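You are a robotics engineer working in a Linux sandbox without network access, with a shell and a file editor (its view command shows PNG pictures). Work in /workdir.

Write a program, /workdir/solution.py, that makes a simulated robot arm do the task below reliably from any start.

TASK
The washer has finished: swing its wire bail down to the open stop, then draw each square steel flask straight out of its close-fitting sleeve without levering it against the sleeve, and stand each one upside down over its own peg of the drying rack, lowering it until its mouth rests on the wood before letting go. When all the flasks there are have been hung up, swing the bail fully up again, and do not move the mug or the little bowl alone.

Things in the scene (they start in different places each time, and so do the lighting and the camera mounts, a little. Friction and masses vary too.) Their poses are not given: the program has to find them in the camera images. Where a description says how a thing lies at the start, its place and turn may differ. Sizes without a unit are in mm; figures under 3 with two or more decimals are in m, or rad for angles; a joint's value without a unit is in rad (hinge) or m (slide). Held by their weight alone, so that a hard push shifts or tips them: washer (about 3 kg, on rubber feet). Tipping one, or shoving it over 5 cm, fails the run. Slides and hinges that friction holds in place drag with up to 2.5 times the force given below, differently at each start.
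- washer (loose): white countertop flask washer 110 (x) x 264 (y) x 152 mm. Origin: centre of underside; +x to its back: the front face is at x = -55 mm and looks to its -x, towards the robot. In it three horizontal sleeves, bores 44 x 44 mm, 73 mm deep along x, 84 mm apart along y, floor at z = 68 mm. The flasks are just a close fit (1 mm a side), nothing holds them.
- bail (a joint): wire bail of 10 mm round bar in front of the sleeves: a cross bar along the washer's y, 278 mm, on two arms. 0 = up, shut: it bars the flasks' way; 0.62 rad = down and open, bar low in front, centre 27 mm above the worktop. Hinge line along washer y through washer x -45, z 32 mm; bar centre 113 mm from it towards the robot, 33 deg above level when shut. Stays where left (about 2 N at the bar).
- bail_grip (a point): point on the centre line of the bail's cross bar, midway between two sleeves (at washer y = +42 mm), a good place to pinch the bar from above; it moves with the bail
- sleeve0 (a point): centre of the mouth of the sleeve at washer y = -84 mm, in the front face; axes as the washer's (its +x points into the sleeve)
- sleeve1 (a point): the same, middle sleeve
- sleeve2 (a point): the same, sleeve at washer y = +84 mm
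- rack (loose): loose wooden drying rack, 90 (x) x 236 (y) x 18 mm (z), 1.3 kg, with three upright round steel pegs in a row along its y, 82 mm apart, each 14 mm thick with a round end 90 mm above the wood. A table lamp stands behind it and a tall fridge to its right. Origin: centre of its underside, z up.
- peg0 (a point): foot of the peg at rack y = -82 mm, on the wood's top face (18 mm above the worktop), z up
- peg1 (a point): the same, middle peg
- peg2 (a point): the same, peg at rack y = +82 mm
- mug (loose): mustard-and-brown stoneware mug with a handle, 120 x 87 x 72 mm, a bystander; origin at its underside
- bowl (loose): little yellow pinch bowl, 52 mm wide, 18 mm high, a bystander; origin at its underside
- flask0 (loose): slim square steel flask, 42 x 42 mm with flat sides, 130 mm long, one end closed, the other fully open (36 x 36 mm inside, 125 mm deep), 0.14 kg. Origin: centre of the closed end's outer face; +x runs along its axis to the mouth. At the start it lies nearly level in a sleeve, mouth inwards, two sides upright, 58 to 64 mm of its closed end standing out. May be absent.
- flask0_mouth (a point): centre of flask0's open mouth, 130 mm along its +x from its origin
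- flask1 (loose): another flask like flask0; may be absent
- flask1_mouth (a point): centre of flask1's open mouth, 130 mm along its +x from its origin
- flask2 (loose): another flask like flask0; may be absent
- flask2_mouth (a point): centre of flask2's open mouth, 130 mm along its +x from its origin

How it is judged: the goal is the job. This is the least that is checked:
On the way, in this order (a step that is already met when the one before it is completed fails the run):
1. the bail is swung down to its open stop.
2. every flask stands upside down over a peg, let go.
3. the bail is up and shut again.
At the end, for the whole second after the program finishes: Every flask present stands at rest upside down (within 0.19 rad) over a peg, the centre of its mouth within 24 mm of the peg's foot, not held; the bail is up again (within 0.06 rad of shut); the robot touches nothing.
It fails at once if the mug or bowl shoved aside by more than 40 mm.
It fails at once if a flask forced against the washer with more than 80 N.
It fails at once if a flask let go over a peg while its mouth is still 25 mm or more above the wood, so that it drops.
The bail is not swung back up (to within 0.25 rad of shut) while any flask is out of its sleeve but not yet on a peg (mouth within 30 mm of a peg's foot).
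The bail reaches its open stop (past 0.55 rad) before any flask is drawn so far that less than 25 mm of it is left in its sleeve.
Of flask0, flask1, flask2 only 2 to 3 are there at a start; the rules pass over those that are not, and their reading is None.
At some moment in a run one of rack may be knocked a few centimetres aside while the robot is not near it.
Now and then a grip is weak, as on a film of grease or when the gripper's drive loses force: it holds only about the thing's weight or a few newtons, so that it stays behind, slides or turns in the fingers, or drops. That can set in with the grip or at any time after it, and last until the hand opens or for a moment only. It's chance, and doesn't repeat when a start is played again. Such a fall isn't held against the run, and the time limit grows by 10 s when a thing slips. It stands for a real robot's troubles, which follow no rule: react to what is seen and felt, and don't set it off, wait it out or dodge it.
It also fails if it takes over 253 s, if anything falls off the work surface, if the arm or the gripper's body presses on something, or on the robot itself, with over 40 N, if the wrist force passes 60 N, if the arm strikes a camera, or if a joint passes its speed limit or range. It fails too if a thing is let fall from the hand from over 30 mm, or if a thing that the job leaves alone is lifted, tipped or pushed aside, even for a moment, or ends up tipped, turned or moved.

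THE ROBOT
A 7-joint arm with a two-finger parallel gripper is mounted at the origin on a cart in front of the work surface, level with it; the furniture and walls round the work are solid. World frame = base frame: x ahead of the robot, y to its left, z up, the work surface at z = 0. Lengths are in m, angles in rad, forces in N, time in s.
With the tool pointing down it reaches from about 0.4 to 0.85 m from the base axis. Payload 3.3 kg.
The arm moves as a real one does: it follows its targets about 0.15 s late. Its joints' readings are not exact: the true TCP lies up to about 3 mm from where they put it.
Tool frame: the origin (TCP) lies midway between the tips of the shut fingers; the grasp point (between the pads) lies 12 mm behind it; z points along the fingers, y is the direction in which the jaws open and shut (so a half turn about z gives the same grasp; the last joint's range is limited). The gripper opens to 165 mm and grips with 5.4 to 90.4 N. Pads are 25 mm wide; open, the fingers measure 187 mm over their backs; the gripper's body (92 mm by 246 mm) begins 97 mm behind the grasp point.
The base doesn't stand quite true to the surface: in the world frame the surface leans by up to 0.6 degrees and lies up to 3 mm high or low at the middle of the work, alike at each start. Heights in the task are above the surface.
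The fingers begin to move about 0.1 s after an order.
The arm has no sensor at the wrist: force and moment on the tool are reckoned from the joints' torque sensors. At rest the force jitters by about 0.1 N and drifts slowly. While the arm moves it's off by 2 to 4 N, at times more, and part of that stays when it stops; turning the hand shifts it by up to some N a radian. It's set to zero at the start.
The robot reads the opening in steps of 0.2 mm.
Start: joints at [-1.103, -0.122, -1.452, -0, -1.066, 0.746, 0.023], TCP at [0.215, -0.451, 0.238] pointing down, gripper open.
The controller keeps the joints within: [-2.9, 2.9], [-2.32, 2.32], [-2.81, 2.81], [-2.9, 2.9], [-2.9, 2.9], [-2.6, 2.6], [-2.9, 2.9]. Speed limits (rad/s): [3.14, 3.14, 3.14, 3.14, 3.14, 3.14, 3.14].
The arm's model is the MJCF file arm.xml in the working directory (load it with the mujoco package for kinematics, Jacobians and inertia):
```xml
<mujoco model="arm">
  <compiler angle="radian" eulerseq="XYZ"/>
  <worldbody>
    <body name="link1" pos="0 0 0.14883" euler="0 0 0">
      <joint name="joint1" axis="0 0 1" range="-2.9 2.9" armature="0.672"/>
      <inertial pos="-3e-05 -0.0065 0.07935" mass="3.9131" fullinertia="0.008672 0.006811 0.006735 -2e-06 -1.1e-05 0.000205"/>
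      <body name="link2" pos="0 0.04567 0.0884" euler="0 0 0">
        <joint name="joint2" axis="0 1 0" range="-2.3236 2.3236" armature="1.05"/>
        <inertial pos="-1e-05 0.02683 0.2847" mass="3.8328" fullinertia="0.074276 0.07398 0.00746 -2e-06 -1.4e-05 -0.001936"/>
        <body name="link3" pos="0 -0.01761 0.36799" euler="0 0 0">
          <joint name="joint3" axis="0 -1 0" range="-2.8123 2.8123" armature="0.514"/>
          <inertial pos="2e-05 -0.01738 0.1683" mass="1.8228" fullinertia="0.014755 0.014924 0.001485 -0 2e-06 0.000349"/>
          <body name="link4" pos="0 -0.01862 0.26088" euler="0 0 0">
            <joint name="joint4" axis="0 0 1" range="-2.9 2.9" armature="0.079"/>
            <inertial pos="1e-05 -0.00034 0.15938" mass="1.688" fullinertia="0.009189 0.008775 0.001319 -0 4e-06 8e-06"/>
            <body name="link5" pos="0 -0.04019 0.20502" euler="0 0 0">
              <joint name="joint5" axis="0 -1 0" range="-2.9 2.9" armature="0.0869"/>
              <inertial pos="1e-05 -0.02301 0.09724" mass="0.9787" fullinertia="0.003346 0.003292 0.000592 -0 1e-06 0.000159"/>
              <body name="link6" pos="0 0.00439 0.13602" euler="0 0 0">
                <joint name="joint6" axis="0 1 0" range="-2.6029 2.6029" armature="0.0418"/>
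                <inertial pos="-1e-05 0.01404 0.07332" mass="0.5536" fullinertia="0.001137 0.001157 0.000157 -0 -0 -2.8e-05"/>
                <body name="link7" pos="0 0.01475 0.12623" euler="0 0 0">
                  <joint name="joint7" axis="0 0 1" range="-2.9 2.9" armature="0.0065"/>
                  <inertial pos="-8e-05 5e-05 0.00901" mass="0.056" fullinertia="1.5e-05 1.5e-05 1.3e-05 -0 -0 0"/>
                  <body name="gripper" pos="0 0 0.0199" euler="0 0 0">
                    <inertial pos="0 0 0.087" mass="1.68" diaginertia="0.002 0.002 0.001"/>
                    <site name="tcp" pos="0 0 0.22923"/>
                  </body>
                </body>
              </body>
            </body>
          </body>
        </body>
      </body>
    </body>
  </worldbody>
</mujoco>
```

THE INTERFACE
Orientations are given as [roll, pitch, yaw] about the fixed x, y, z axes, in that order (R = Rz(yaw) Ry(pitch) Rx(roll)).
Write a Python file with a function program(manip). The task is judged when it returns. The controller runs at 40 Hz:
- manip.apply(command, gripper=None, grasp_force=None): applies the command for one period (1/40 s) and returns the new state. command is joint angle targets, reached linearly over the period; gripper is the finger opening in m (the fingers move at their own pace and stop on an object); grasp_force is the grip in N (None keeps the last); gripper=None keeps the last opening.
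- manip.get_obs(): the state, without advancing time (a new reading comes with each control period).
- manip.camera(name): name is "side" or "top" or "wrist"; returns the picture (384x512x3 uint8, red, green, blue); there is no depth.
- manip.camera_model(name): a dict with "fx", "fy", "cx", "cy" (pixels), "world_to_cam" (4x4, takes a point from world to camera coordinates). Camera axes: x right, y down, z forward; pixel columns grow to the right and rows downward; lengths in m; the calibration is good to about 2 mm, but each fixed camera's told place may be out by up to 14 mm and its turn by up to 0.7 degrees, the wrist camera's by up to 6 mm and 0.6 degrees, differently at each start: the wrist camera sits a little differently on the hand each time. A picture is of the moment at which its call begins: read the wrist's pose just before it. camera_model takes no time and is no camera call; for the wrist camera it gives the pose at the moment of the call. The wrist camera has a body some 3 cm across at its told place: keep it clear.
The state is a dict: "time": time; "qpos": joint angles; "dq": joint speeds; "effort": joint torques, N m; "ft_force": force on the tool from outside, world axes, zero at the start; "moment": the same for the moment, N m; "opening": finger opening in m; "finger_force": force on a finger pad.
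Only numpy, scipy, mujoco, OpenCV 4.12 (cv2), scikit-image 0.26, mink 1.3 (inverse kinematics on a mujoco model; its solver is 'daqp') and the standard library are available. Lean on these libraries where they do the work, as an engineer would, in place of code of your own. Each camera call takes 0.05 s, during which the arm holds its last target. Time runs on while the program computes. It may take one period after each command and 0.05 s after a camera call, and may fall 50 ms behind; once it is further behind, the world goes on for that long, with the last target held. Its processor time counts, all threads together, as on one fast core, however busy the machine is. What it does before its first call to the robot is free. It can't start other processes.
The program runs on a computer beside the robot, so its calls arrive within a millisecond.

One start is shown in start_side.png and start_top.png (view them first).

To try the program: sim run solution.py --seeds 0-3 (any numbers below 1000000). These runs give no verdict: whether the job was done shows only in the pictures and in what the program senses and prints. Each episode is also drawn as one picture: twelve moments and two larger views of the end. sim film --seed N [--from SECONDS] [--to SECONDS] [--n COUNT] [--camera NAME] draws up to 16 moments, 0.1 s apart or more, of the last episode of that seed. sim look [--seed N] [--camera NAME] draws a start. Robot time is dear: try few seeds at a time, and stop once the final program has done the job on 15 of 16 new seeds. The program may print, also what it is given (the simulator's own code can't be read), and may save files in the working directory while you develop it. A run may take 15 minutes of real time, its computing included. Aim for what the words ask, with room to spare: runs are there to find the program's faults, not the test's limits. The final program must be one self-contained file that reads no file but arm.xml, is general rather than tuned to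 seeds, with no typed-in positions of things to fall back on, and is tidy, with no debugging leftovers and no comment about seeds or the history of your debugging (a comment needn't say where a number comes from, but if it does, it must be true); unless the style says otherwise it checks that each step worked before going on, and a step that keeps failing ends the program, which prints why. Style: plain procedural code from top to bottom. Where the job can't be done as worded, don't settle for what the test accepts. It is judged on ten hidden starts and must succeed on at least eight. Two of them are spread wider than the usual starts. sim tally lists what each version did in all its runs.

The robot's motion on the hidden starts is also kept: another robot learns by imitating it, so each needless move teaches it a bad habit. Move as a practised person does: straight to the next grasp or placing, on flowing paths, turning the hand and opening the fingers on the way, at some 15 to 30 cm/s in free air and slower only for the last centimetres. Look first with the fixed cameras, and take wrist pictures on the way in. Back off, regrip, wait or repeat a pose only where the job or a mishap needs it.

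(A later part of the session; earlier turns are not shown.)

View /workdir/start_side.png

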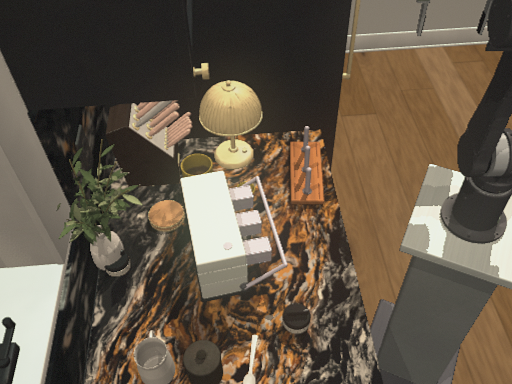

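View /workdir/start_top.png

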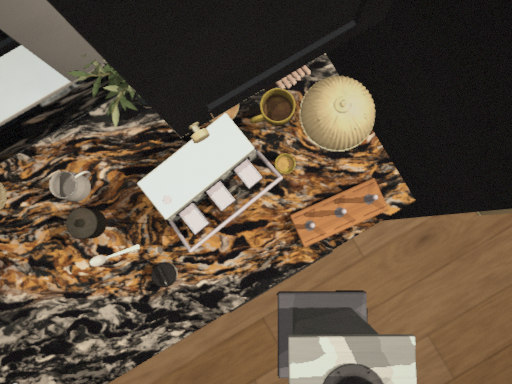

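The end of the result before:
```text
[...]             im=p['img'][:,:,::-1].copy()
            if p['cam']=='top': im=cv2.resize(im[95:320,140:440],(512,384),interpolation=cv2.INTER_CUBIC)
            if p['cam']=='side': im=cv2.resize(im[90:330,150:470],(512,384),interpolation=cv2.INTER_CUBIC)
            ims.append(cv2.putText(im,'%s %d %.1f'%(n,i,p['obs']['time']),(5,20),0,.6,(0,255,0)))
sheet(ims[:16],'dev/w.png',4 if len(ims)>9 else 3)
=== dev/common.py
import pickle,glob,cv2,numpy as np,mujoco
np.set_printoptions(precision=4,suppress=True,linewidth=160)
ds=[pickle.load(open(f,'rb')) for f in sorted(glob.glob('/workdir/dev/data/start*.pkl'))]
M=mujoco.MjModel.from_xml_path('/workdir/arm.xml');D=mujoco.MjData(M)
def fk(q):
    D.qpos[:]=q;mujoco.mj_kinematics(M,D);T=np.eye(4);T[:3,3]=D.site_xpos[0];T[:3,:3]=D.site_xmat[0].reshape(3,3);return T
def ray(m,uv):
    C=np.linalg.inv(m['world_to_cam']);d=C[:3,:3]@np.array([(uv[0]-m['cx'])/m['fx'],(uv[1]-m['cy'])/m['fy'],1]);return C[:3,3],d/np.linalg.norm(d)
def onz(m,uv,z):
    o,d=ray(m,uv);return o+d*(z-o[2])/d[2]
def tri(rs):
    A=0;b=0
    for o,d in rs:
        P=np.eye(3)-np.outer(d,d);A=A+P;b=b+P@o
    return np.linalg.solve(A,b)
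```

```bash
cd /workdir && sed -n 1296,1360p solution.py; ls dev/data; sim tally
```

```text
def survey(s):
    """Find everything from where the arm starts. Returns the two fixed cameras' pictures."""
    top, side, wrist = (take_picture(s, name) for name in ("top", "side", "wrist"))
    for name in ("top", "side"):
        loosen(s, name, [0.008] * 3 + [0.007] * 3)
    loosen(s, "wrist", [0.003] * 3 + [0.004] * 3)
    calibrate_wrist(s, wrist)
    _, saturation, value = top.hsv
    s.pose["washer"] = find_top_face(s, top, (saturation < 0.24) & (value > 0.55), WASHER_BOX)
    s.pose["rack"] = find_top_face(s, top, top.channels[WOOD] * (value > 0.5), RACK_BOX, PEG_Y)
    for name in ("washer", "rack"):
        if s.pose[name] is None:
            raise RuntimeError(f"the {name} is not in the top picture")
    for name in ("washer", "rack"):
        loosen(s, name, [0.02, 0.02, 0.0025, 0.005, 0.005, 0.04])
        if not refine(s, [top], name) + refine(s, [side], name):
            raise RuntimeError(f"the {name}'s outline doesn't fit the pictures")
    s.sleeves = filled_sleeves(s, (top, side))
    if len(s.sleeves) < 2:
        raise RuntimeError("fewer than two flasks are to be seen")
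    s.backdrop = {view.name: view.channels[STEEL] * (known_depths(s, view) == 9) for view in (top, side)}
    map_surroundings(s, top, side)
    return top, side


def unload(s):
    pictures = survey(s)
    count = len(s.sleeves)

    left = np.linalg.norm((lookout(s) - bail_pose(s, 0, 0.042, 0.4)) * METRIC)
    move_bail(s, BAIL_OPEN, [s.hand, lookout(s)],
              [(left + 0.05, lambda: track_rack(s, [take_picture(s, "wrist")])),
               (left - 0.03, lambda: track_washer(s))])
    map_surroundings(s, *pictures)

    mishaps = 0
    while len(s.pegs) < count:
        peg = choose_peg(s, count - len(s.pegs))
        held = draw_flask(s, min(s.sleeves), peg) if s.loose is None else pick_up(s, peg)
        if not (held and hang_flask(s, peg)):
            mishaps += 1
            if mishaps > 8:
                raise RuntimeError("the flasks keep getting away")
            find_flask(s)

    move_bail(s, 0.0, departure(s))
    move(s, [backed(s.hand, 0.06)], arrival=0.1)
    settle(s, 0.004)


def program(manip):
    try:
        unload(start(manip))
        print("Done: every flask is on a peg and the bail is shut.")
    except RuntimeError as reason:
        print(f"Stopped: {reason}.")
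explore.pkl
run_0388.pkl
run_0393.pkl
run_2662.pkl
run_5357.pkl
run_7085.pkl
run_7727.pkl
run_8484.pkl
run_9794.pkl
start1799216295.364.pkl
start1799216295.424.pkl
start1799216319.122.pkl
start1799216320.020.pkl
start1799216320.652.pkl
start1799216323.290.pkl
start1799216334.925.pkl
start1799216336.084.pkl
start1799216337.167.pkl
start1799216339.669.pkl
start1799216348.949.pkl
start1799216349.482.pkl
start1799216351.695.pkl
start1799216355.456.pkl
start1799216361.336.pkl
start1799216363.083.pkl
version 1, dev/grab.py: 16 runs, on seeds 0-15; peak wrist force 0 N, highest fall 0 mm, largest shift of a thing to be left alone 0 mm
version 2, dev/explore.py: 1 runs, on seeds 0; peak wrist force 3 N, highest fall 0 mm, largest shift of a thing to be left alone 0 mm
version 3, dev/logged.py: 2 runs, on seeds 1-2; peak wrist force 15 N, highest fall 0 mm, largest shift of a thing to be left alone 0 mm
version 4, dev/logged.py: 6 runs, on seeds 3-8; peak wrist force 21 N, highest fall 1006 mm, largest shift of a thing to be left alone 4 mm
The program as it stands hasn't run.
```

```bash
cd /workdir && cat > dev/t15.py <<'E'
from show import *
from itertools import product,combinations
def box(s,v,pose,im,col,k):
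    c=np.array(list(product(*S.FLASK_BOX.T)));P=S.project(s,v,S.moved(pose,c))
    for a,b in combinations(range(8),2):
        if (c[a]!=c[b]).sum()==1: cv2.line(im,tuple((((P[a]+.5)*k-.5)*16).astype(int)),tuple((((P[b]+.5)*k-.5)*16).astype(int)),col,1,cv2.LINE_AA,4)
if __name__=='__main__':
  ims=[]
  for n in sys.argv[1:]:
    log,pics=load(n)
    for i,p in enumerate(pics[:-3]):
        if p['cam']=='wrist' and p['state']['grip'] is not None and p['obs']['opening']>.04:
            s,vs=restore(pics,[i]);v=vs[0]
            im=(v.image[:,:,::-1]*255).astype(np.uint8).copy();box(s,v,v.hand@S.held_frame(s.grip),im,(0,255,0),1)
            ims.append(cv2.putText(im,'%s %d'%(n,i),(5,20),0,.6,(0,255,0)))
  sheet(ims[:12],'dev/w.png',4)
E
python dev/t15.py 7085 2662 8484
```

View /workdir/dev/w.png

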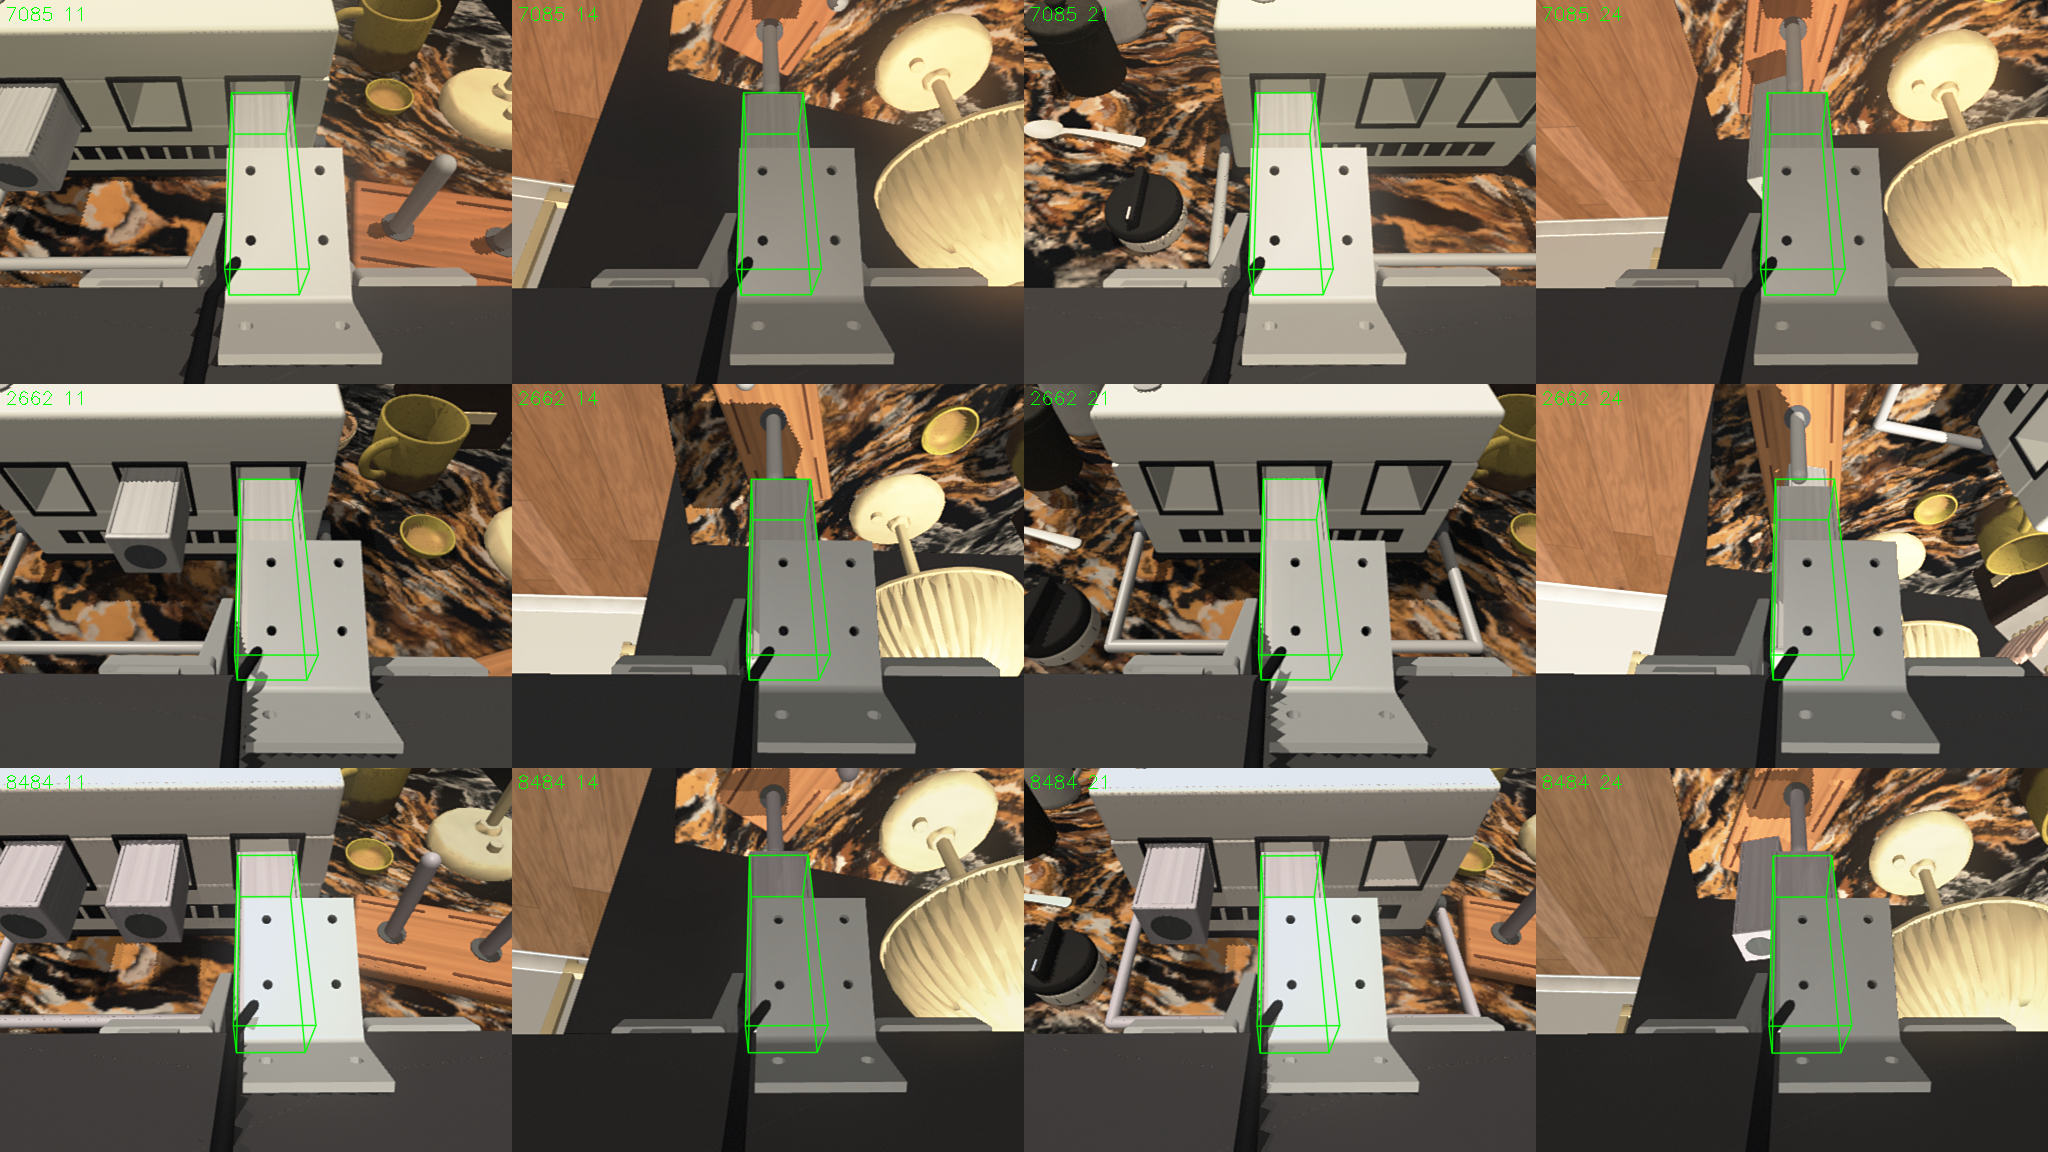

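```bash
cd /workdir && cat > dev/t16.py <<'E'
from show import *
def prof(s,view,grips):
    ys=np.linspace(-0.018,0.018,13)
    rim=np.c_[np.full(13,S.FLASK_LENGTH),ys,np.full(13,.0205),np.ones(13)]
    P=S.project(s,view,(view.hand@S.held_frame(grips)@rim.T).transpose(0,2,1)[...,:3])
    step=np.array([0,1.5])
    img=np.sqrt(view.image)
    def smp(p): return np.stack([S.sample(np.ascontiguousarray(img[...,c]),p) for c in range(3)],-1)
    d=np.linalg.norm(smp(P+step)-smp(P-step),axis=-1)
    flat=np.linalg.norm(smp(P+step)-smp(P+3*step),axis=-1)
    steel=S.sample(view.channels[S.STEEL],P+2*step)
    return (np.tanh(np.maximum(d-2*flat,0)/0.05)*np.minimum(1,2*steel)).mean(1)
for f in sorted(glob.glob('dev/data/run_*.pkl')):
    n=f[-8:-4];log,pics=load(n)
    for i,p in enumerate(pics[:-3]):
        if p['cam']=='wrist' and p['state']['grip'] is not None and p['obs']['opening']>.04:
            hover=fk(p['obs']['qpos'])[2,3]>.15
            s,(v,)=restore(pics,[i]);t=np.arange(-20,25,.25)
            q=prof(s,v,s.grip+np.radians(t)[:,None]*[0,0,1]);near=abs(t)<=5;k=np.argmax(q*near);far=abs(t-t[k])>2
            print(n,i,'H' if hover else 'D','tilt %.0f peak %.2f at %.2f; other %.2f at %.1f'%(np.degrees(s.grip[2]),q[k],t[k],(q*far).max(),t[(q*far).argmax()]))
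E
python dev/t16.py
```

```text
0388 11 D tilt 45 peak 1.00 at -0.25; other 1.00 at 9.8
0388 14 H tilt 45 peak 0.95 at 0.00; other 0.68 at -20.0
0388 21 D tilt 45 peak 0.92 at 1.75; other 0.99 at 7.8
0388 24 H tilt 45 peak 0.83 at 1.50; other 0.79 at -20.0
0393 11 D tilt 45 peak 1.00 at 0.50; other 1.00 at 8.2
0393 14 H tilt 45 peak 0.97 at 0.75; other 0.08 at 9.5
0393 21 D tilt 45 peak 1.00 at -1.00; other 1.00 at 7.8
0393 24 H tilt 45 peak 0.93 at -0.75; other 0.16 at 6.8
0393 31 D tilt 45 peak 0.92 at 0.50; other 1.00 at 8.0
0393 34 H tilt 45 peak 0.87 at 1.00; other 0.30 at 5.2
2662 11 D tilt 45 peak 0.98 at 0.50; other 1.00 at 8.0
2662 14 H tilt 45 peak 0.87 at 0.25; other 0.10 at 4.2
2662 21 D tilt 45 peak 1.00 at 0.50; other 1.00 at 8.5
2662 24 H tilt 45 peak 1.00 at -4.50; other 0.30 at 8.0
5357 21 D tilt 45 peak 1.00 at 0.25; other 1.00 at 8.5
5357 24 H tilt 45 peak 0.92 at 0.00; other 0.27 at 16.8
5357 31 D tilt 45 peak 1.00 at 4.25; other 1.00 at 8.0
5357 34 H tilt 45 peak 0.54 at 4.25; other 0.41 at 9.8
7085 11 D tilt 45 peak 0.99 at -1.00; other 1.00 at 7.8
7085 14 H tilt 45 peak 0.89 at -1.00; other 0.09 at 7.2
7085 21 D tilt 45 peak 1.00 at 0.25; other 1.00 at 9.5
7085 24 H tilt 45 peak 0.89 at -0.25; other 0.22 at 10.0
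7727 11 D tilt 45 peak 0.99 at 2.50; other 1.00 at 8.8
7727 14 H tilt 45 peak 1.00 at 2.75; other 0.28 at 16.5
7727 21 D tilt 45 peak 0.97 at -0.25; other 1.00 at 9.0
7727 24 H tilt 45 peak 1.00 at 0.00; other 0.28 at 9.8
7727 31 D tilt 45 peak 1.00 at 1.75; other 1.00 at 9.2
7727 34 H tilt 45 peak 0.97 at 1.50; other 0.25 at 7.5
8484 11 D tilt 45 peak 1.00 at 2.50; other 1.00 at 11.5
8484 14 H tilt 45 peak 0.91 at 2.50; other 0.15 at -2.2
8484 21 D tilt 45 peak 0.99 at 2.25; other 1.00 at 9.5
8484 24 H tilt 45 peak 0.87 at 3.00; other 0.16 at 6.2
8484 31 D tilt 37 peak 1.00 at 3.25; other 1.00 at 7.5
8484 34 H tilt 37 peak 0.96 at 3.50; other 0.90 at -16.8
9794 11 D tilt 45 peak 1.00 at 1.75; other 0.61 at 7.5
9794 14 H tilt 45 peak 1.00 at 1.75; other 0.14 at 5.8
9794 21 D tilt 45 peak 1.00 at 2.00; other 0.61 at 7.5
9794 24 H tilt 45 peak 0.93 at 1.50; other 0.25 at 10.2
```

```bash
cd /workdir && python - <<'E'
import sys;sys.path.insert(0,'dev')
from show import *
log,pics=load('2662');t0,t1=pics[21]['obs']['time'],pics[24]['obs']['time'];trace(log,t0,t1+2.5,5)
ims=[cv2.resize(pics[i]['img'][50:180,200:330,::-1],None,fx=4,fy=4,interpolation=cv2.INTER_CUBIC) for i in (11,14,21,24)]
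sheet(ims,'dev/w.png',4)
for f in sorted(glob.glob('dev/data/run_*.pkl')):
    log,pics=load(f[-8:-4]);print(f,[(round(l[4]['time'],1),round(l[4]['finger_force'])) for a,l in zip(log,log[1:]) if l[2]==0 and a[2]==0 and l[4]['finger_force']<a[4]['finger_force']*.7 and a[4]['finger_force']>5])
E
```

View /workdir/dev/w.png

```text
21.52 [385.3 286.2  82.5] [ 32. 135.   0.] err [3.4 0.5 0. ] F [-0.5  2.   0.1] op 41.8 ff 44.9
21.80 [384.4 285.6  88.4] [ 32. 135.   0.] err [ 0.4  0.3 -6.1] F [ 0.9  1.1 -1.2] op 41.8 ff 44.9
21.93 [381.7 284.  106. ] [ 32. 137.   0.] err [  1.1  -0.8 -19.1] F [ 0.4  1.  -2.2] op 41.8 ff 44.9
22.05 [378.5 281.3 128.1] [ 33. 139.   0.] err [  2.3  -0.9 -25.7] F [-0.1  0.7 -4.9] op 41.8 ff 44.9
22.18 [377.5 276.9 142.2] [ 35. 142.   0.] err [  2.4   1.3 -20.4] F [ 1.1  3.2 -1.2] op 41.8 ff 44.9
22.30 [377.6 271.7 152.1] [ 38. 145.   0.] err [  1.5   2.5 -16.1] F [-1.4  2.5 -3.1] op 41.8 ff 44.9
22.43 [378.7 264.4 161.4] [ 42. 149.   0.] err [  1.7   4.8 -14.8] F [-1.9  2.6 -4.1] op 41.8 ff 44.9
22.55 [381.1 253.8 170.3] [ 49. 155.   0.] err [  4.    7.8 -13.8] F [-0.1  1.6 -2.7] op 41.8 ff 44.9
22.68 [383.9 242.9 178. ] [ 56. 161.   0.] err [  5.6   5.2 -11.6] F [-2.7 -0.1 -1.3] op 41.8 ff 45.2
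22.80 [386.7 231.9 185.6] [ 63. 167.   0.] err [  6.7   6.  -10.9] F [ 1.3  2.3 -1.7] op 41.8 ff 45.0
22.93 [389.5 221.  193.2] [ 70. 172.   0.] err [  7.8   5.1 -10.6] F [ 1.   2.3 -1.5] op 41.8 ff 45.0
23.05 [392.2 210.  200.9] [ 77. 178.   0.] err [  8.    3.9 -10.8] F [-0.3  4.8 -2.1] op 41.8 ff 45.0
23.18 [395.  199.  208.5] [ 84. 184.   0.] err [  9.6   3.7 -10.9] F [ 3.9  2.9 -3.1] op 41.8 ff 45.0
23.30 [397.8 188.1 216.1] [ 91. 190.   0.] err [ 10.2   2.  -11.2] F [ 2.8  3.7 -2.7] op 41.8 ff 45.0
23.43 [400.6 177.1 223.8] [ 98. 196.   0.] err [ 11.   -0.4 -11.4] F [ 1.4  1.6 -1.2] op 41.8 ff 45.0
23.55 [403.4 166.2 231.4] [105. 202.   0.] err [ 11.5  -2.5 -10.4] F [ 3.6  1.8 -2.3] op 41.8 ff 45.0
23.68 [406.2 155.2 239. ] [112. 208.   0.] err [ 11.7  -3.8 -10.9] F [ 3.8  1.9 -1.1] op 41.8 ff 45.0
23.80 [409.  144.2 246.5] [119. 214.   0.] err [ 11.6  -5.  -10.9] F [ 1.5  2.  -1.2] op 41.8 ff 45.0
23.93 [411.6 133.7 251.9] [126. 220.   0.] err [11.2 -6.7 -8.9] F [ 3.4  0.8 -4.7] op 41.8 ff 45.0
24.05 [413.5 126.5 252.3] [131. 223.   0.] err [10.1 -6.9 -4. ] F [ 5.8  2.  -1.8] op 41.8 ff 45.0
24.18 [414.2 123.8 246.5] [132. 225.   0.] err [ 6. -5.  3.] F [ 3.8  1.3 -1.9] op 41.8 ff 45.0
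24.30 [414.2 123.7 234.5] [132. 225.   0.] err [ 3.  -3.9 10.1] F [ 2.7  4.  -1.4] op 41.8 ff 45.0
24.43 [414.2 123.7 230.9] [132. 225.   0.] err [ 1.5 -2.4  5.7] F [ 2.6  2.3 -1.6] op 41.8 ff 45.0
24.70 [414.1 123.6 228.7] [132. 225.   0.] err [-0.7 -0.4  2.6] F [ 1.5  2.5 -1.6] op 41.8 ff 45.0
24.82 [414.  123.4 215.2] [132. 225.   0.] err [-1.3 -0.5 13.1] F [ 2.9  3.5 -0.1] op 41.8 ff 45.0
24.95 [414.  123.3 196.6] [132. 225.   0.] err [-1.3 -0.9 20.3] F [ 0.9  1.8 -1.3] op 41.8 ff 45.0
25.07 [414.  123.3 178. ] [132. 225.   0.] err [-0.5 -0.6 21.3] F [ 2.9  0.8 -1.9] op 41.8 ff 45.0
25.20 [414.  123.3 159.3] [132. 225.   0.] err [-0.  -0.1 21.4] F [ 3.3  1.7 -3.5] op 41.8 ff 45.0
25.32 [414.  123.4 143.1] [132. 225.   0.] err [ 0.3  0.2 19.2] F [ 1.7  2.3 -3.5] op 41.8 ff 45.0
25.45 [414.1 123.4 133.1] [132. 225.   0.] err [ 0.4  0.  13.2] F [ 3.1  3.2 -3.2] op 41.8 ff 45.0
25.57 [414.1 123.4 127. ] [132. 225.   0.] err [ 0.5 -0.6  8.2] F [ 2.   2.  -1.7] op 41.8 ff 45.0
25.70 [414.1 123.4 123.2] [132. 225.   0.] err [ 0.4 -0.9  5.1] F [ 1.9  3.2 -2.7] op 41.8 ff 45.0
25.82 [414.1 123.4 120.1] [132. 225.   0.] err [ 0.2 -0.5  4. ] F [ 1.6  1.4 -1.1] op 41.8 ff 45.0
25.95 [414.1 123.4 117.4] [132. 225.   0.] err [ 0.1 -0.3  3.4] F [ 1.2  1.5 -0.9] op 41.8 ff 45.0
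26.07 [414.1 123.4 115.8] [132. 225.   0.] err [-0.1 -0.2  3.2] F [2.2 0.1 8.3] op 41.8 ff 45.0
26.20 [414.1 123.4 115.8] [132. 225.   0.] err [-0.2 -0.2  3.2] F [ 2.8  2.  12.9] op 41.8 ff 45.0
26.32 [414.1 123.4 115.8] [132. 225.   0.] err [-0.6 -0.1  3. ] F [ 4.5  2.7 12.7] op 41.8 ff 45.0
26.45 [414.1 123.4 115.8] [132. 225.   0.] err [-0.7 -0.1  3. ] F [ 4.7  2.8 13. ] op 41.8 ff 45.0
26.57 [414.1 123.4 115.8] [132. 225.   0.] err [-0.7 -0.1  3. ] F [ 4.6  2.7 13. ] op 41.8 ff 45.0
26.75 [413.8 123.6 116.4] [132. 225.   0.] err [-0.6  0.4 -0.8] F [ 1.2  4.7 -0.4] op 62.6 ff 0.0
26.88 [411.  126.7 123.5] [132. 225.   0.] err [-5.   1.5 -7.5] F [ 0.6  4.3 -0. ] op 63.9 ff 0.0
dev/data/run_0388.pkl []
dev/data/run_0393.pkl []
dev/data/run_2662.pkl [(22.6, 25), (22.6, 13)]
dev/data/run_5357.pkl [(10.1, 25), (10.1, 11), (10.2, 5)]
dev/data/run_7085.pkl []
dev/data/run_7727.pkl []
dev/data/run_8484.pkl []
dev/data/run_9794.pkl []
```

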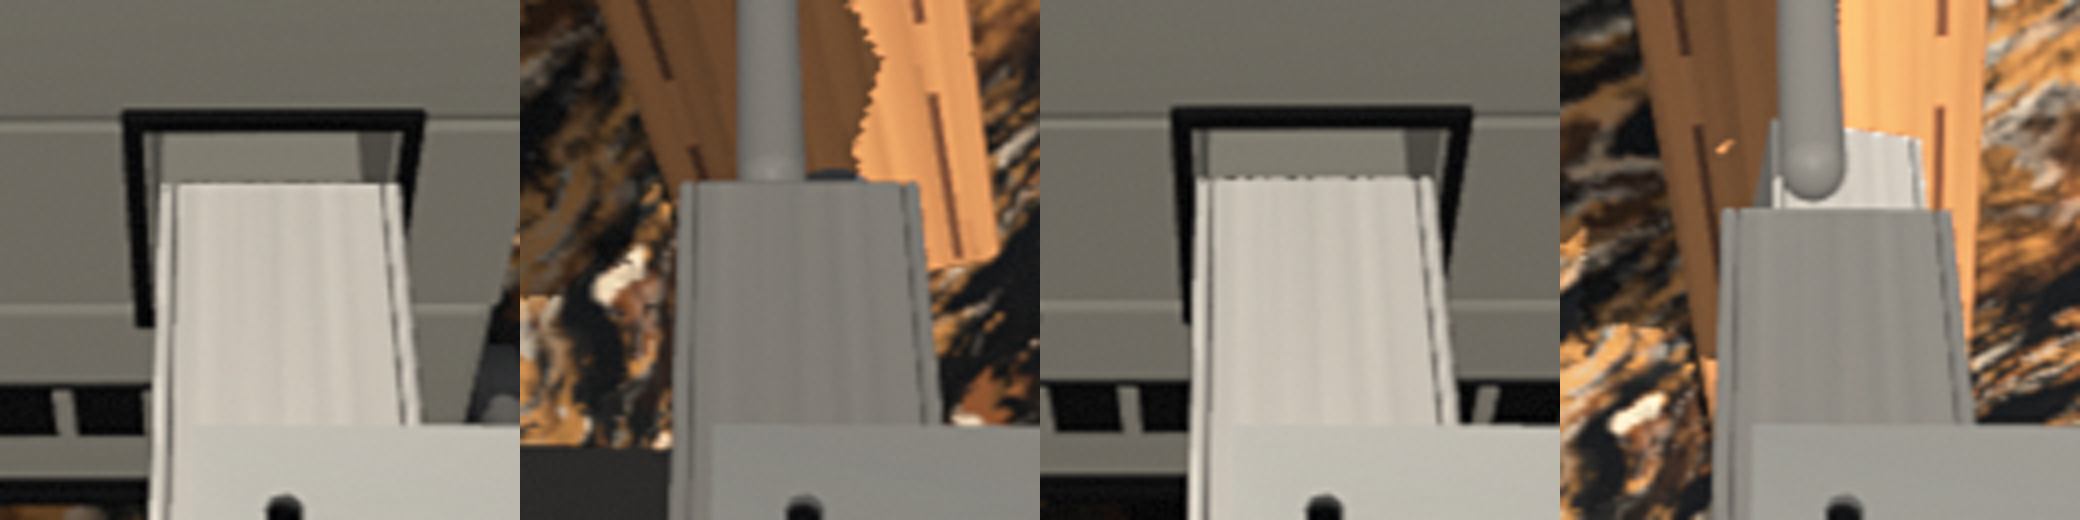

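```bash
cd /workdir && cat > /tmp/e.py <<'E'
import sys;sys.path.insert(0,'/workdir/dev');from ed import *
P='/workdir/solution.py'
setfn(P,'flask_fit','''
def flask_fit(s, sights, poses, held=False):
    """How well each flask pose covers steel and lies on edges, about 1 for a whole side.

    If `held`, the poses are in the hand's frame and every pixel counts alike.
    """
    total, marks = np.zeros(len(poses)), s.marks
    for seen in sights:
        view = seen.view
        lens = np.r_[np.c_[np.diag(view.focal), view.centre], [[0, 0, 1]]]
        base = np.linalg.inv(camera_pose(s, view)) @ (view.hand if held else np.eye(4))
        local = np.float32((base @ poses)[:, :3])
        camera, eye = np.float32(lens) @ local, -np.einsum("ni,nij->nj", local[:, :, 3], local[:, :, :3])
        usual = np.float32(base[2, 3] + 0.04) if held else local[:, 2] @ np.float32([[0.065], [0], [0], [1]])

        u, v, depth = (camera @ marks.skin).transpose(1, 0, 2)
        area = np.maximum(eye @ marks.normals - (marks.normals * marks.skin[:3]).sum(axis=0), 0) * usual ** 2 / depth ** 3
        total += (area * cv2.remap(seen.steel, u / depth, v / depth, cv2.INTER_LINEAR)).sum(axis=1) / 48

        u, v, depth = (camera @ marks.rims).transpose(1, 0, 2)
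        du, dv, dz = (camera[:, :, :3] @ marks.besides[2]).transpose(1, 0, 2)
        du, dv = du - dz * u / depth, dv - dz * v / depth
        x, y, hidden = cv2.split(cv2.remap(seen.slopes, u / depth, v / depth, cv2.INTER_LINEAR))
        length = np.hypot(du, dv) + 1e-6
        crisp = np.tanh(np.maximum(abs(x * dv - y * du) - 2 * abs(x * du + y * dv), 0) / length)
        facing = np.maximum(*(eye @ side - (side * marks.rims[:3]).sum(axis=0) for side in marks.besides[:2])) > 0
        shown = facing * (depth < hidden) * length / view.focal[0] * usual / depth
        total += ((crisp - 0.2) * shown).sum(axis=1) / 40
    return total
''')
setfn(P,'measure_grip','''
def rim_fit(s, wrist, grips):
    """For each grip, the share of the held flask's upper rim that lies on an edge of the wrist picture."""
    rim = np.c_[np.full(13, FLASK_LENGTH), np.linspace(-0.018, 0.018, 13), np.full(13, 0.0205), np.ones(13)]
    pixels = project(s, wrist, (wrist.hand @ held_frame(grips) @ rim.T).transpose(0, 2, 1)[..., :3])
    beyond, within, deeper = (np.sqrt(sample(wrist.image, pixels + (0, down))) for down in (-1.5, 1.5, 4.5))
    contrast = np.linalg.norm(within - beyond, axis=-1) - 2 * np.linalg.norm(within - deeper, axis=-1)
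    steel = np.minimum(2 * sample(wrist.channels[STEEL], pixels + (0, 3)), 1)
    clear = pixels[..., 1] < project(s, wrist, moved(wrist.hand, BRACKET_TIP))[1] - 5
    return (np.tanh(np.maximum(contrast, 0) / 0.05) * steel * clear).mean(axis=1)


def grip_kept(s, wrist):
    """Whether the held flask's rim shows about where it should. If so, the small difference is taken up."""
    degrees = np.arange(-5, 5.1, 0.25)
    grips = s.grip + degrees[:, None] * [0, -0.00085, np.radians(0.5)]
    fits = rim_fit(s, wrist, grips) - 0.04 * abs(degrees)
    if fits.max() > 0.45:
        s.grip = grips[fits.argmax()]
    return fits.max() > 0.45


def measure_grip(s):
    """See with all cameras how the flask sits in the fingers. True if it has slid or turned."""
    settle(s, 0.003)
    views = [take_picture(s, name) for name in ("wrist", "top", "side")]
    sights = [sight(s, view) for view in views]

    def score(grips):
        outside = np.maximum(abs(grips[:, :2] - [0.03, 0]) - [0.04, 0.025], 0).sum(axis=1)
        strain = np.linalg.norm((grips - s.grip) * [1, 2, 0.03], axis=1)
        return (flask_fit(s, sights, held_frame(grips), True) + 0.2 * rim_fit(s, views[0], grips)
                - 50 * outside - 3 * strain)

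    near = s.grip + RANDOM.standard_normal((200, 3)) * [0.006, 0.002, 0.06]
    slid = s.grip + RANDOM.uniform([-0.04, -0.002, -0.05], [0.03, 0.002, 0.05], (100, 3))
    far = s.grip + RANDOM.uniform([-0.04, -0.012, -1.8], [0.015, 0.018, 0.8], (600, 3))
    _, grip = climb(score, np.r_[[s.grip], near, slid, far], [0.005, 0.004, 0.08], 4)
    mouths = (held_frame([grip, s.grip]) @ [FLASK_LENGTH, 0, 0, 1])[:, :3]
    s.grip = grip
    return np.linalg.norm(mouths[0] - mouths[1]) > 0.008
''')
rep(P,'''    return cv2.remap(picture, flat, None, cv2.INTER_LINEAR).reshape(pixels.shape[:-1])''','''    return cv2.remap(picture, flat, None, cv2.INTER_LINEAR).reshape(pixels.shape[:-1] + picture.shape[2:])''')
rep(P,'''[-41.95, -7.0, -127.9]]) / 1000
''','''[-41.95, -7.0, -127.9]]) / 1000
BRACKET_TIP = np.array([-0.060, 0.0, -0.1204])
''')
E
python /tmp/e.py && cat > dev/t14.py <<'E'
from show import *
S.settle=lambda *a:None
def mg(s,vs):
    it=iter(vs);tp=S.take_picture;S.take_picture=lambda s,n:next(it)
    try: return S.measure_grip(s)
    finally: S.take_picture=tp
for f in sorted(glob.glob('dev/data/run_*.pkl')):
    n=f[-8:-4];log,pics=load(n)
    for i,p in enumerate(pics[:-3]):
        if p['cam']=='wrist' and p['state']['grip'] is not None and p['obs']['opening']>.04:
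            hover=fk(p['obs']['qpos'])[2,3]>.15
            s,vs=restore(pics,[i,i+1,i+1] if hover else [i,i+1,i+2]);k=S.grip_kept(s,vs[0]);g0=s.grip.copy();o=''
            for wrong in ([0,0,0],[-.02,0,0],[.02,0,0],[0,0,-.15],[0,0,.6]):
                s.grip=g0+wrong;k=S.grip_kept(s,vs[0]);s.grip=g0+wrong;t=time.process_time();c=mg(s,vs);t=time.process_time()-t;m=(S.held_frame([s.grip,g0])@[.13,0,0,1])[:,:3];o+=' | %d%d %4.1f %-14s'%(k,c,np.linalg.norm(m[0]-m[1])*1000,((s.grip-g0)*[1000,1000,57.3]).round().astype(int))
            print(n,i,'H' if hover else 'D','%.2f'%t,'tip %.0f'%S.project(s,vs[0],S.moved(vs[0].hand,S.BRACKET_TIP))[1],o)
E
python dev/t14.py
```

```text
0388 11 D 0.13 tip 124  | 10  4.5 [4 0 1]        | 11  4.4 [4 0 2]        | 01  4.4 [ 4 -1  1]     | 01  5.1 [ 4 -1  1]     | 01  4.5 [4 0 1]       
0388 14 H 0.14 tip 124  | 10  1.2 [ 1 -1  0]     | 01  6.8 [-5  1 -1]     | 01 27.2 [ 18   4 -11]  | 01 12.7 [ 9 -4  3]     | 01 43.8 [-36   5 -10] 
0388 21 D 0.14 tip 124  | 10  2.3 [-2  1  0]     | 11  1.7 [-2  0  0]     | 01  1.3 [-1  0  0]     | 01  1.6 [-2  0  0]     | 01  1.6 [-2  0  0]    
0388 24 H 0.14 tip 124  | 10  4.6 [ 3 -1  1]     | 01 20.6 [-16   2  -6]  | 01 30.0 [28  2 -7]     | 01  5.0 [ 3 -2  1]     | 01  2.9 [ 2 -1  1]    
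0393 11 D 0.14 tip 143  | 10  1.3 [ 1 -2  0]     | 11  2.6 [ 1 -2  0]     | 01  2.3 [ 1 -1  0]     | 01  1.3 [ 1 -1  0]     | 01  1.8 [ 1 -1  0]    
0393 14 H 0.16 tip 143  | 10  5.5 [-4  3  0]     | 01  3.9 [-3  2  0]     | 01  5.5 [-5  3  0]     | 01  1.4 [-1  1  0]     | 01  0.9 [-1  1  1]    
0393 21 D 0.17 tip 143  | 10  2.0 [1 0 1]        | 11  2.4 [ 2 -1  1]     | 01  1.6 [ 1 -1  0]     | 01  1.1 [ 1 -1  0]     | 01  2.0 [ 1 -1  0]    
0393 24 H 0.19 tip 143  | 10  0.0 [0 0 0]        | 01 38.1 [-30   5  -9]  | 01 15.3 [10 -5  4]     | 01  6.3 [ 5 -2  1]     | 01 14.3 [10 -5  3]    
0393 31 D 0.16 tip 143  | 10  3.5 [-3  1  0]     | 11  3.3 [-3  2  0]     | 01  3.6 [-3  0 -1]     | 01  3.5 [-3  2  0]     | 01  3.5 [-3  2  0]    
0393 34 H 0.16 tip 143  | 10  1.0 [0 1 1]        | 01 17.6 [-13   3  -5]  | 01  2.8 [ 2 -2  0]     | 01  2.8 [ 2 -2  0]     | 01  1.2 [1 0 1]       
2662 11 D 0.13 tip 162  | 10  2.3 [ 2 -2  0]     | 11  2.1 [ 2 -2 -1]     | 01  2.8 [ 2 -2  0]     | 01  2.5 [ 2 -2  0]     | 01  3.0 [ 2 -2  0]    
2662 14 H 0.16 tip 162  | 11 19.6 [-14   3  -6]  | 01 24.2 [-18   3  -7]  | 01  9.5 [ 6 -3  3]     | 01 22.6 [-17   3  -6]  | 01 22.8 [-17   2  -7] 
2662 21 D 0.15 tip 162  | 10  1.2 [-1  0  0]     | 11  0.9 [ 0 -1  0]     | 01  0.7 [ 0 -1  0]     | 01  0.6 [ 0 -2 -1]     | 01  1.0 [ 0 -1  0]    
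2662 24 H 0.17 tip 162  | 10  4.5 [ 4 -3  0]     | 01  4.9 [ 4 -3  0]     | 01  2.1 [ 2 -2 -1]     | 01  5.4 [ 5 -3  0]     | 01  4.4 [ 4 -3  0]    
5357 21 D 0.15 tip 144  | 10  4.5 [2 4 5]        | 11  3.8 [2 4 4]        | 01  3.5 [2 5 4]        | 01  3.2 [1 4 4]        | 01  3.9 [2 4 4]       
5357 24 H 0.21 tip 144  | 11  9.7 [ 7 -4  2]     | 01 37.3 [-30   4  -9]  | 01  9.4 [ 7 -4  2]     | 01 14.2 [10 -5  3]     | 01 16.9 [11 -6  4]    
5357 31 D 0.18 tip 144  | 10  0.9 [-1  4  3]     | 01  2.3 [-2  6  3]     | 01  1.5 [-2  4  2]     | 01  2.1 [-2  6  3]     | 01  2.4 [-2  5  3]    
5357 34 H 0.15 tip 144  | 00  7.6 [ 1 -1 -5]     | 01 20.4 [-18   0  -5]  | 01  9.0 [ 0 -1 -6]     | 00  8.5 [ 0 -1 -5]     | 01  5.2 [-2 -3  1]    
7085 11 D 0.13 tip 154  | 10  4.3 [ 3 -2  0]     | 11  4.7 [ 3 -2  1]     | 01  4.7 [ 3 -2  1]     | 01  4.2 [ 3 -2  0]     | 01  4.0 [ 3 -2  1]    
7085 14 H 0.12 tip 154  | 11  9.4 [-7  0 -3]     | 01 10.5 [-8  0 -4]     | 01  9.1 [-7  0 -3]     | 01  9.5 [-7  0 -3]     | 01 10.1 [-7  0 -4]    
7085 21 D 0.19 tip 154  | 10  3.9 [2 2 3]        | 11  3.3 [1 2 3]        | 01  3.9 [2 3 4]        | 01  3.7 [2 2 3]        | 01  2.9 [2 4 4]       
7085 24 H 0.17 tip 154  | 10  3.4 [ 3 -2  0]     | 01 36.2 [-28   6  -9]  | 01  4.7 [ 3 -2  1]     | 01 13.9 [-10   2  -4]  | 01 31.2 [-24   2  -9] 
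7727 11 D 0.17 tip 146  | 10  2.6 [-3  6  4]     | 11  3.0 [-3  6  4]     | 01  2.9 [-3  7  4]     | 01  3.0 [-3  7  4]     | 01  3.4 [-3  5  2]    
7727 14 H 0.15 tip 146  | 10  2.4 [-2  0 -1]     | 01 13.7 [-11   2  -3]  | 01  1.4 [-1  0 -1]     | 01  2.8 [-2  0 -1]     | 01  2.3 [-2  0 -1]    
7727 21 D 0.16 tip 147  | 10  3.9 [2 8 7]        | 11  4.1 [2 8 7]        | 01  4.7 [2 8 7]        | 01  4.3 [2 8 7]        | 01  5.3 [2 7 7]       
7727 24 H 0.14 tip 147  | 10  5.4 [ 4 -3  0]     | 01 31.1 [-24   3  -8]  | 01 10.2 [ 7 -5  1]     | 01 10.4 [ 7 -5  1]     | 01 30.9 [-24   3  -8] 
7727 31 D 0.28 tip 147  | 10  1.3 [-1  0  0]     | 11  2.6 [-2  9  6]     | 01  2.7 [-1  9  6]     | 01  2.3 [-1  9  6]     | 01  2.5 [-2 10  6]    
7727 34 H 0.23 tip 147  | 11 13.5 [-10   0  -5]  | 01 17.4 [-13   1  -5]  | 01 13.5 [-10   1  -4]  | 01 14.4 [-10   1  -5]  | 01 18.0 [-14   1  -6] 
8484 11 D 0.17 tip 136  | 10  1.4 [-2  2  2]     | 11  1.4 [-1  2  2]     | 01  1.4 [-1  2  1]     | 01  1.7 [-2  3  1]     | 01  1.5 [-2  3  1]    
8484 14 H 0.18 tip 136  | 10  7.1 [-5 -2 -4]     | 01 12.1 [-8  0 -5]     | 01  5.2 [-3 -2 -3]     | 01  7.0 [-5 -2 -4]     | 01  8.5 [-6 -1 -4]    
8484 21 D 0.26 tip 136  | 10  2.3 [-2  3  1]     | 11  2.7 [-3  3  2]     | 01  2.3 [-2  2  1]     | 01  2.4 [-3  2  1]     | 01  2.6 [-3  3  2]    
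8484 24 H 0.12 tip 136  | 10  0.7 [ 0 -1 -1]     | 01  0.4 [ 0 -1 -1]     | 01  0.5 [ 0 -1 -1]     | 01  0.7 [ 0 -2 -1]     | 01  1.3 [ 1 -2  0]    
8484 31 D 0.14 tip 136  | 10  2.7 [-3  4  2]     | 11  2.9 [-3  4  2]     | 01  2.6 [-3  4  2]     | 01  2.6 [-3  3  1]     | 01  2.9 [-3  3  2]    
8484 34 H 0.14 tip 136  | 10  1.3 [ 1 -1  0]     | 01 32.9 [-28   4  -7]  | 01 27.2 [-22   3  -6]  | 01 46.0 [-39   3 -10]  | 01 31.2 [-25   4  -7] 
9794 11 D 0.11 tip 150  | 10  2.9 [-3  2  0]     | 11  2.9 [-3  1  0]     | 01  2.9 [-3  2  1]     | 01  2.5 [-3  1  1]     | 01  2.6 [-3  0  0]    
9794 14 H 0.12 tip 150  | 10  2.2 [-1  0 -1]     | 01 10.0 [ 7 -5  1]     | 01 10.8 [ 8 -5  1]     | 01  1.2 [-1 -1 -1]     | 01  7.0 [ 5 -4  1]    
9794 21 D 0.17 tip 150  | 10  2.6 [-2  1  0]     | 11  2.0 [-2  0  0]     | 01  2.2 [-2  0  0]     | 01  2.2 [-2  0  0]     | 01  2.3 [-2  1  1]    
9794 24 H 0.16 tip 150  | 10  4.0 [-3  2  0]     | 01  3.6 [-3  2 -1]     | 01  7.5 [ 5 -2  2]     | 01  2.2 [-2  1  0]     | 01  4.7 [-4  2 -1]
```

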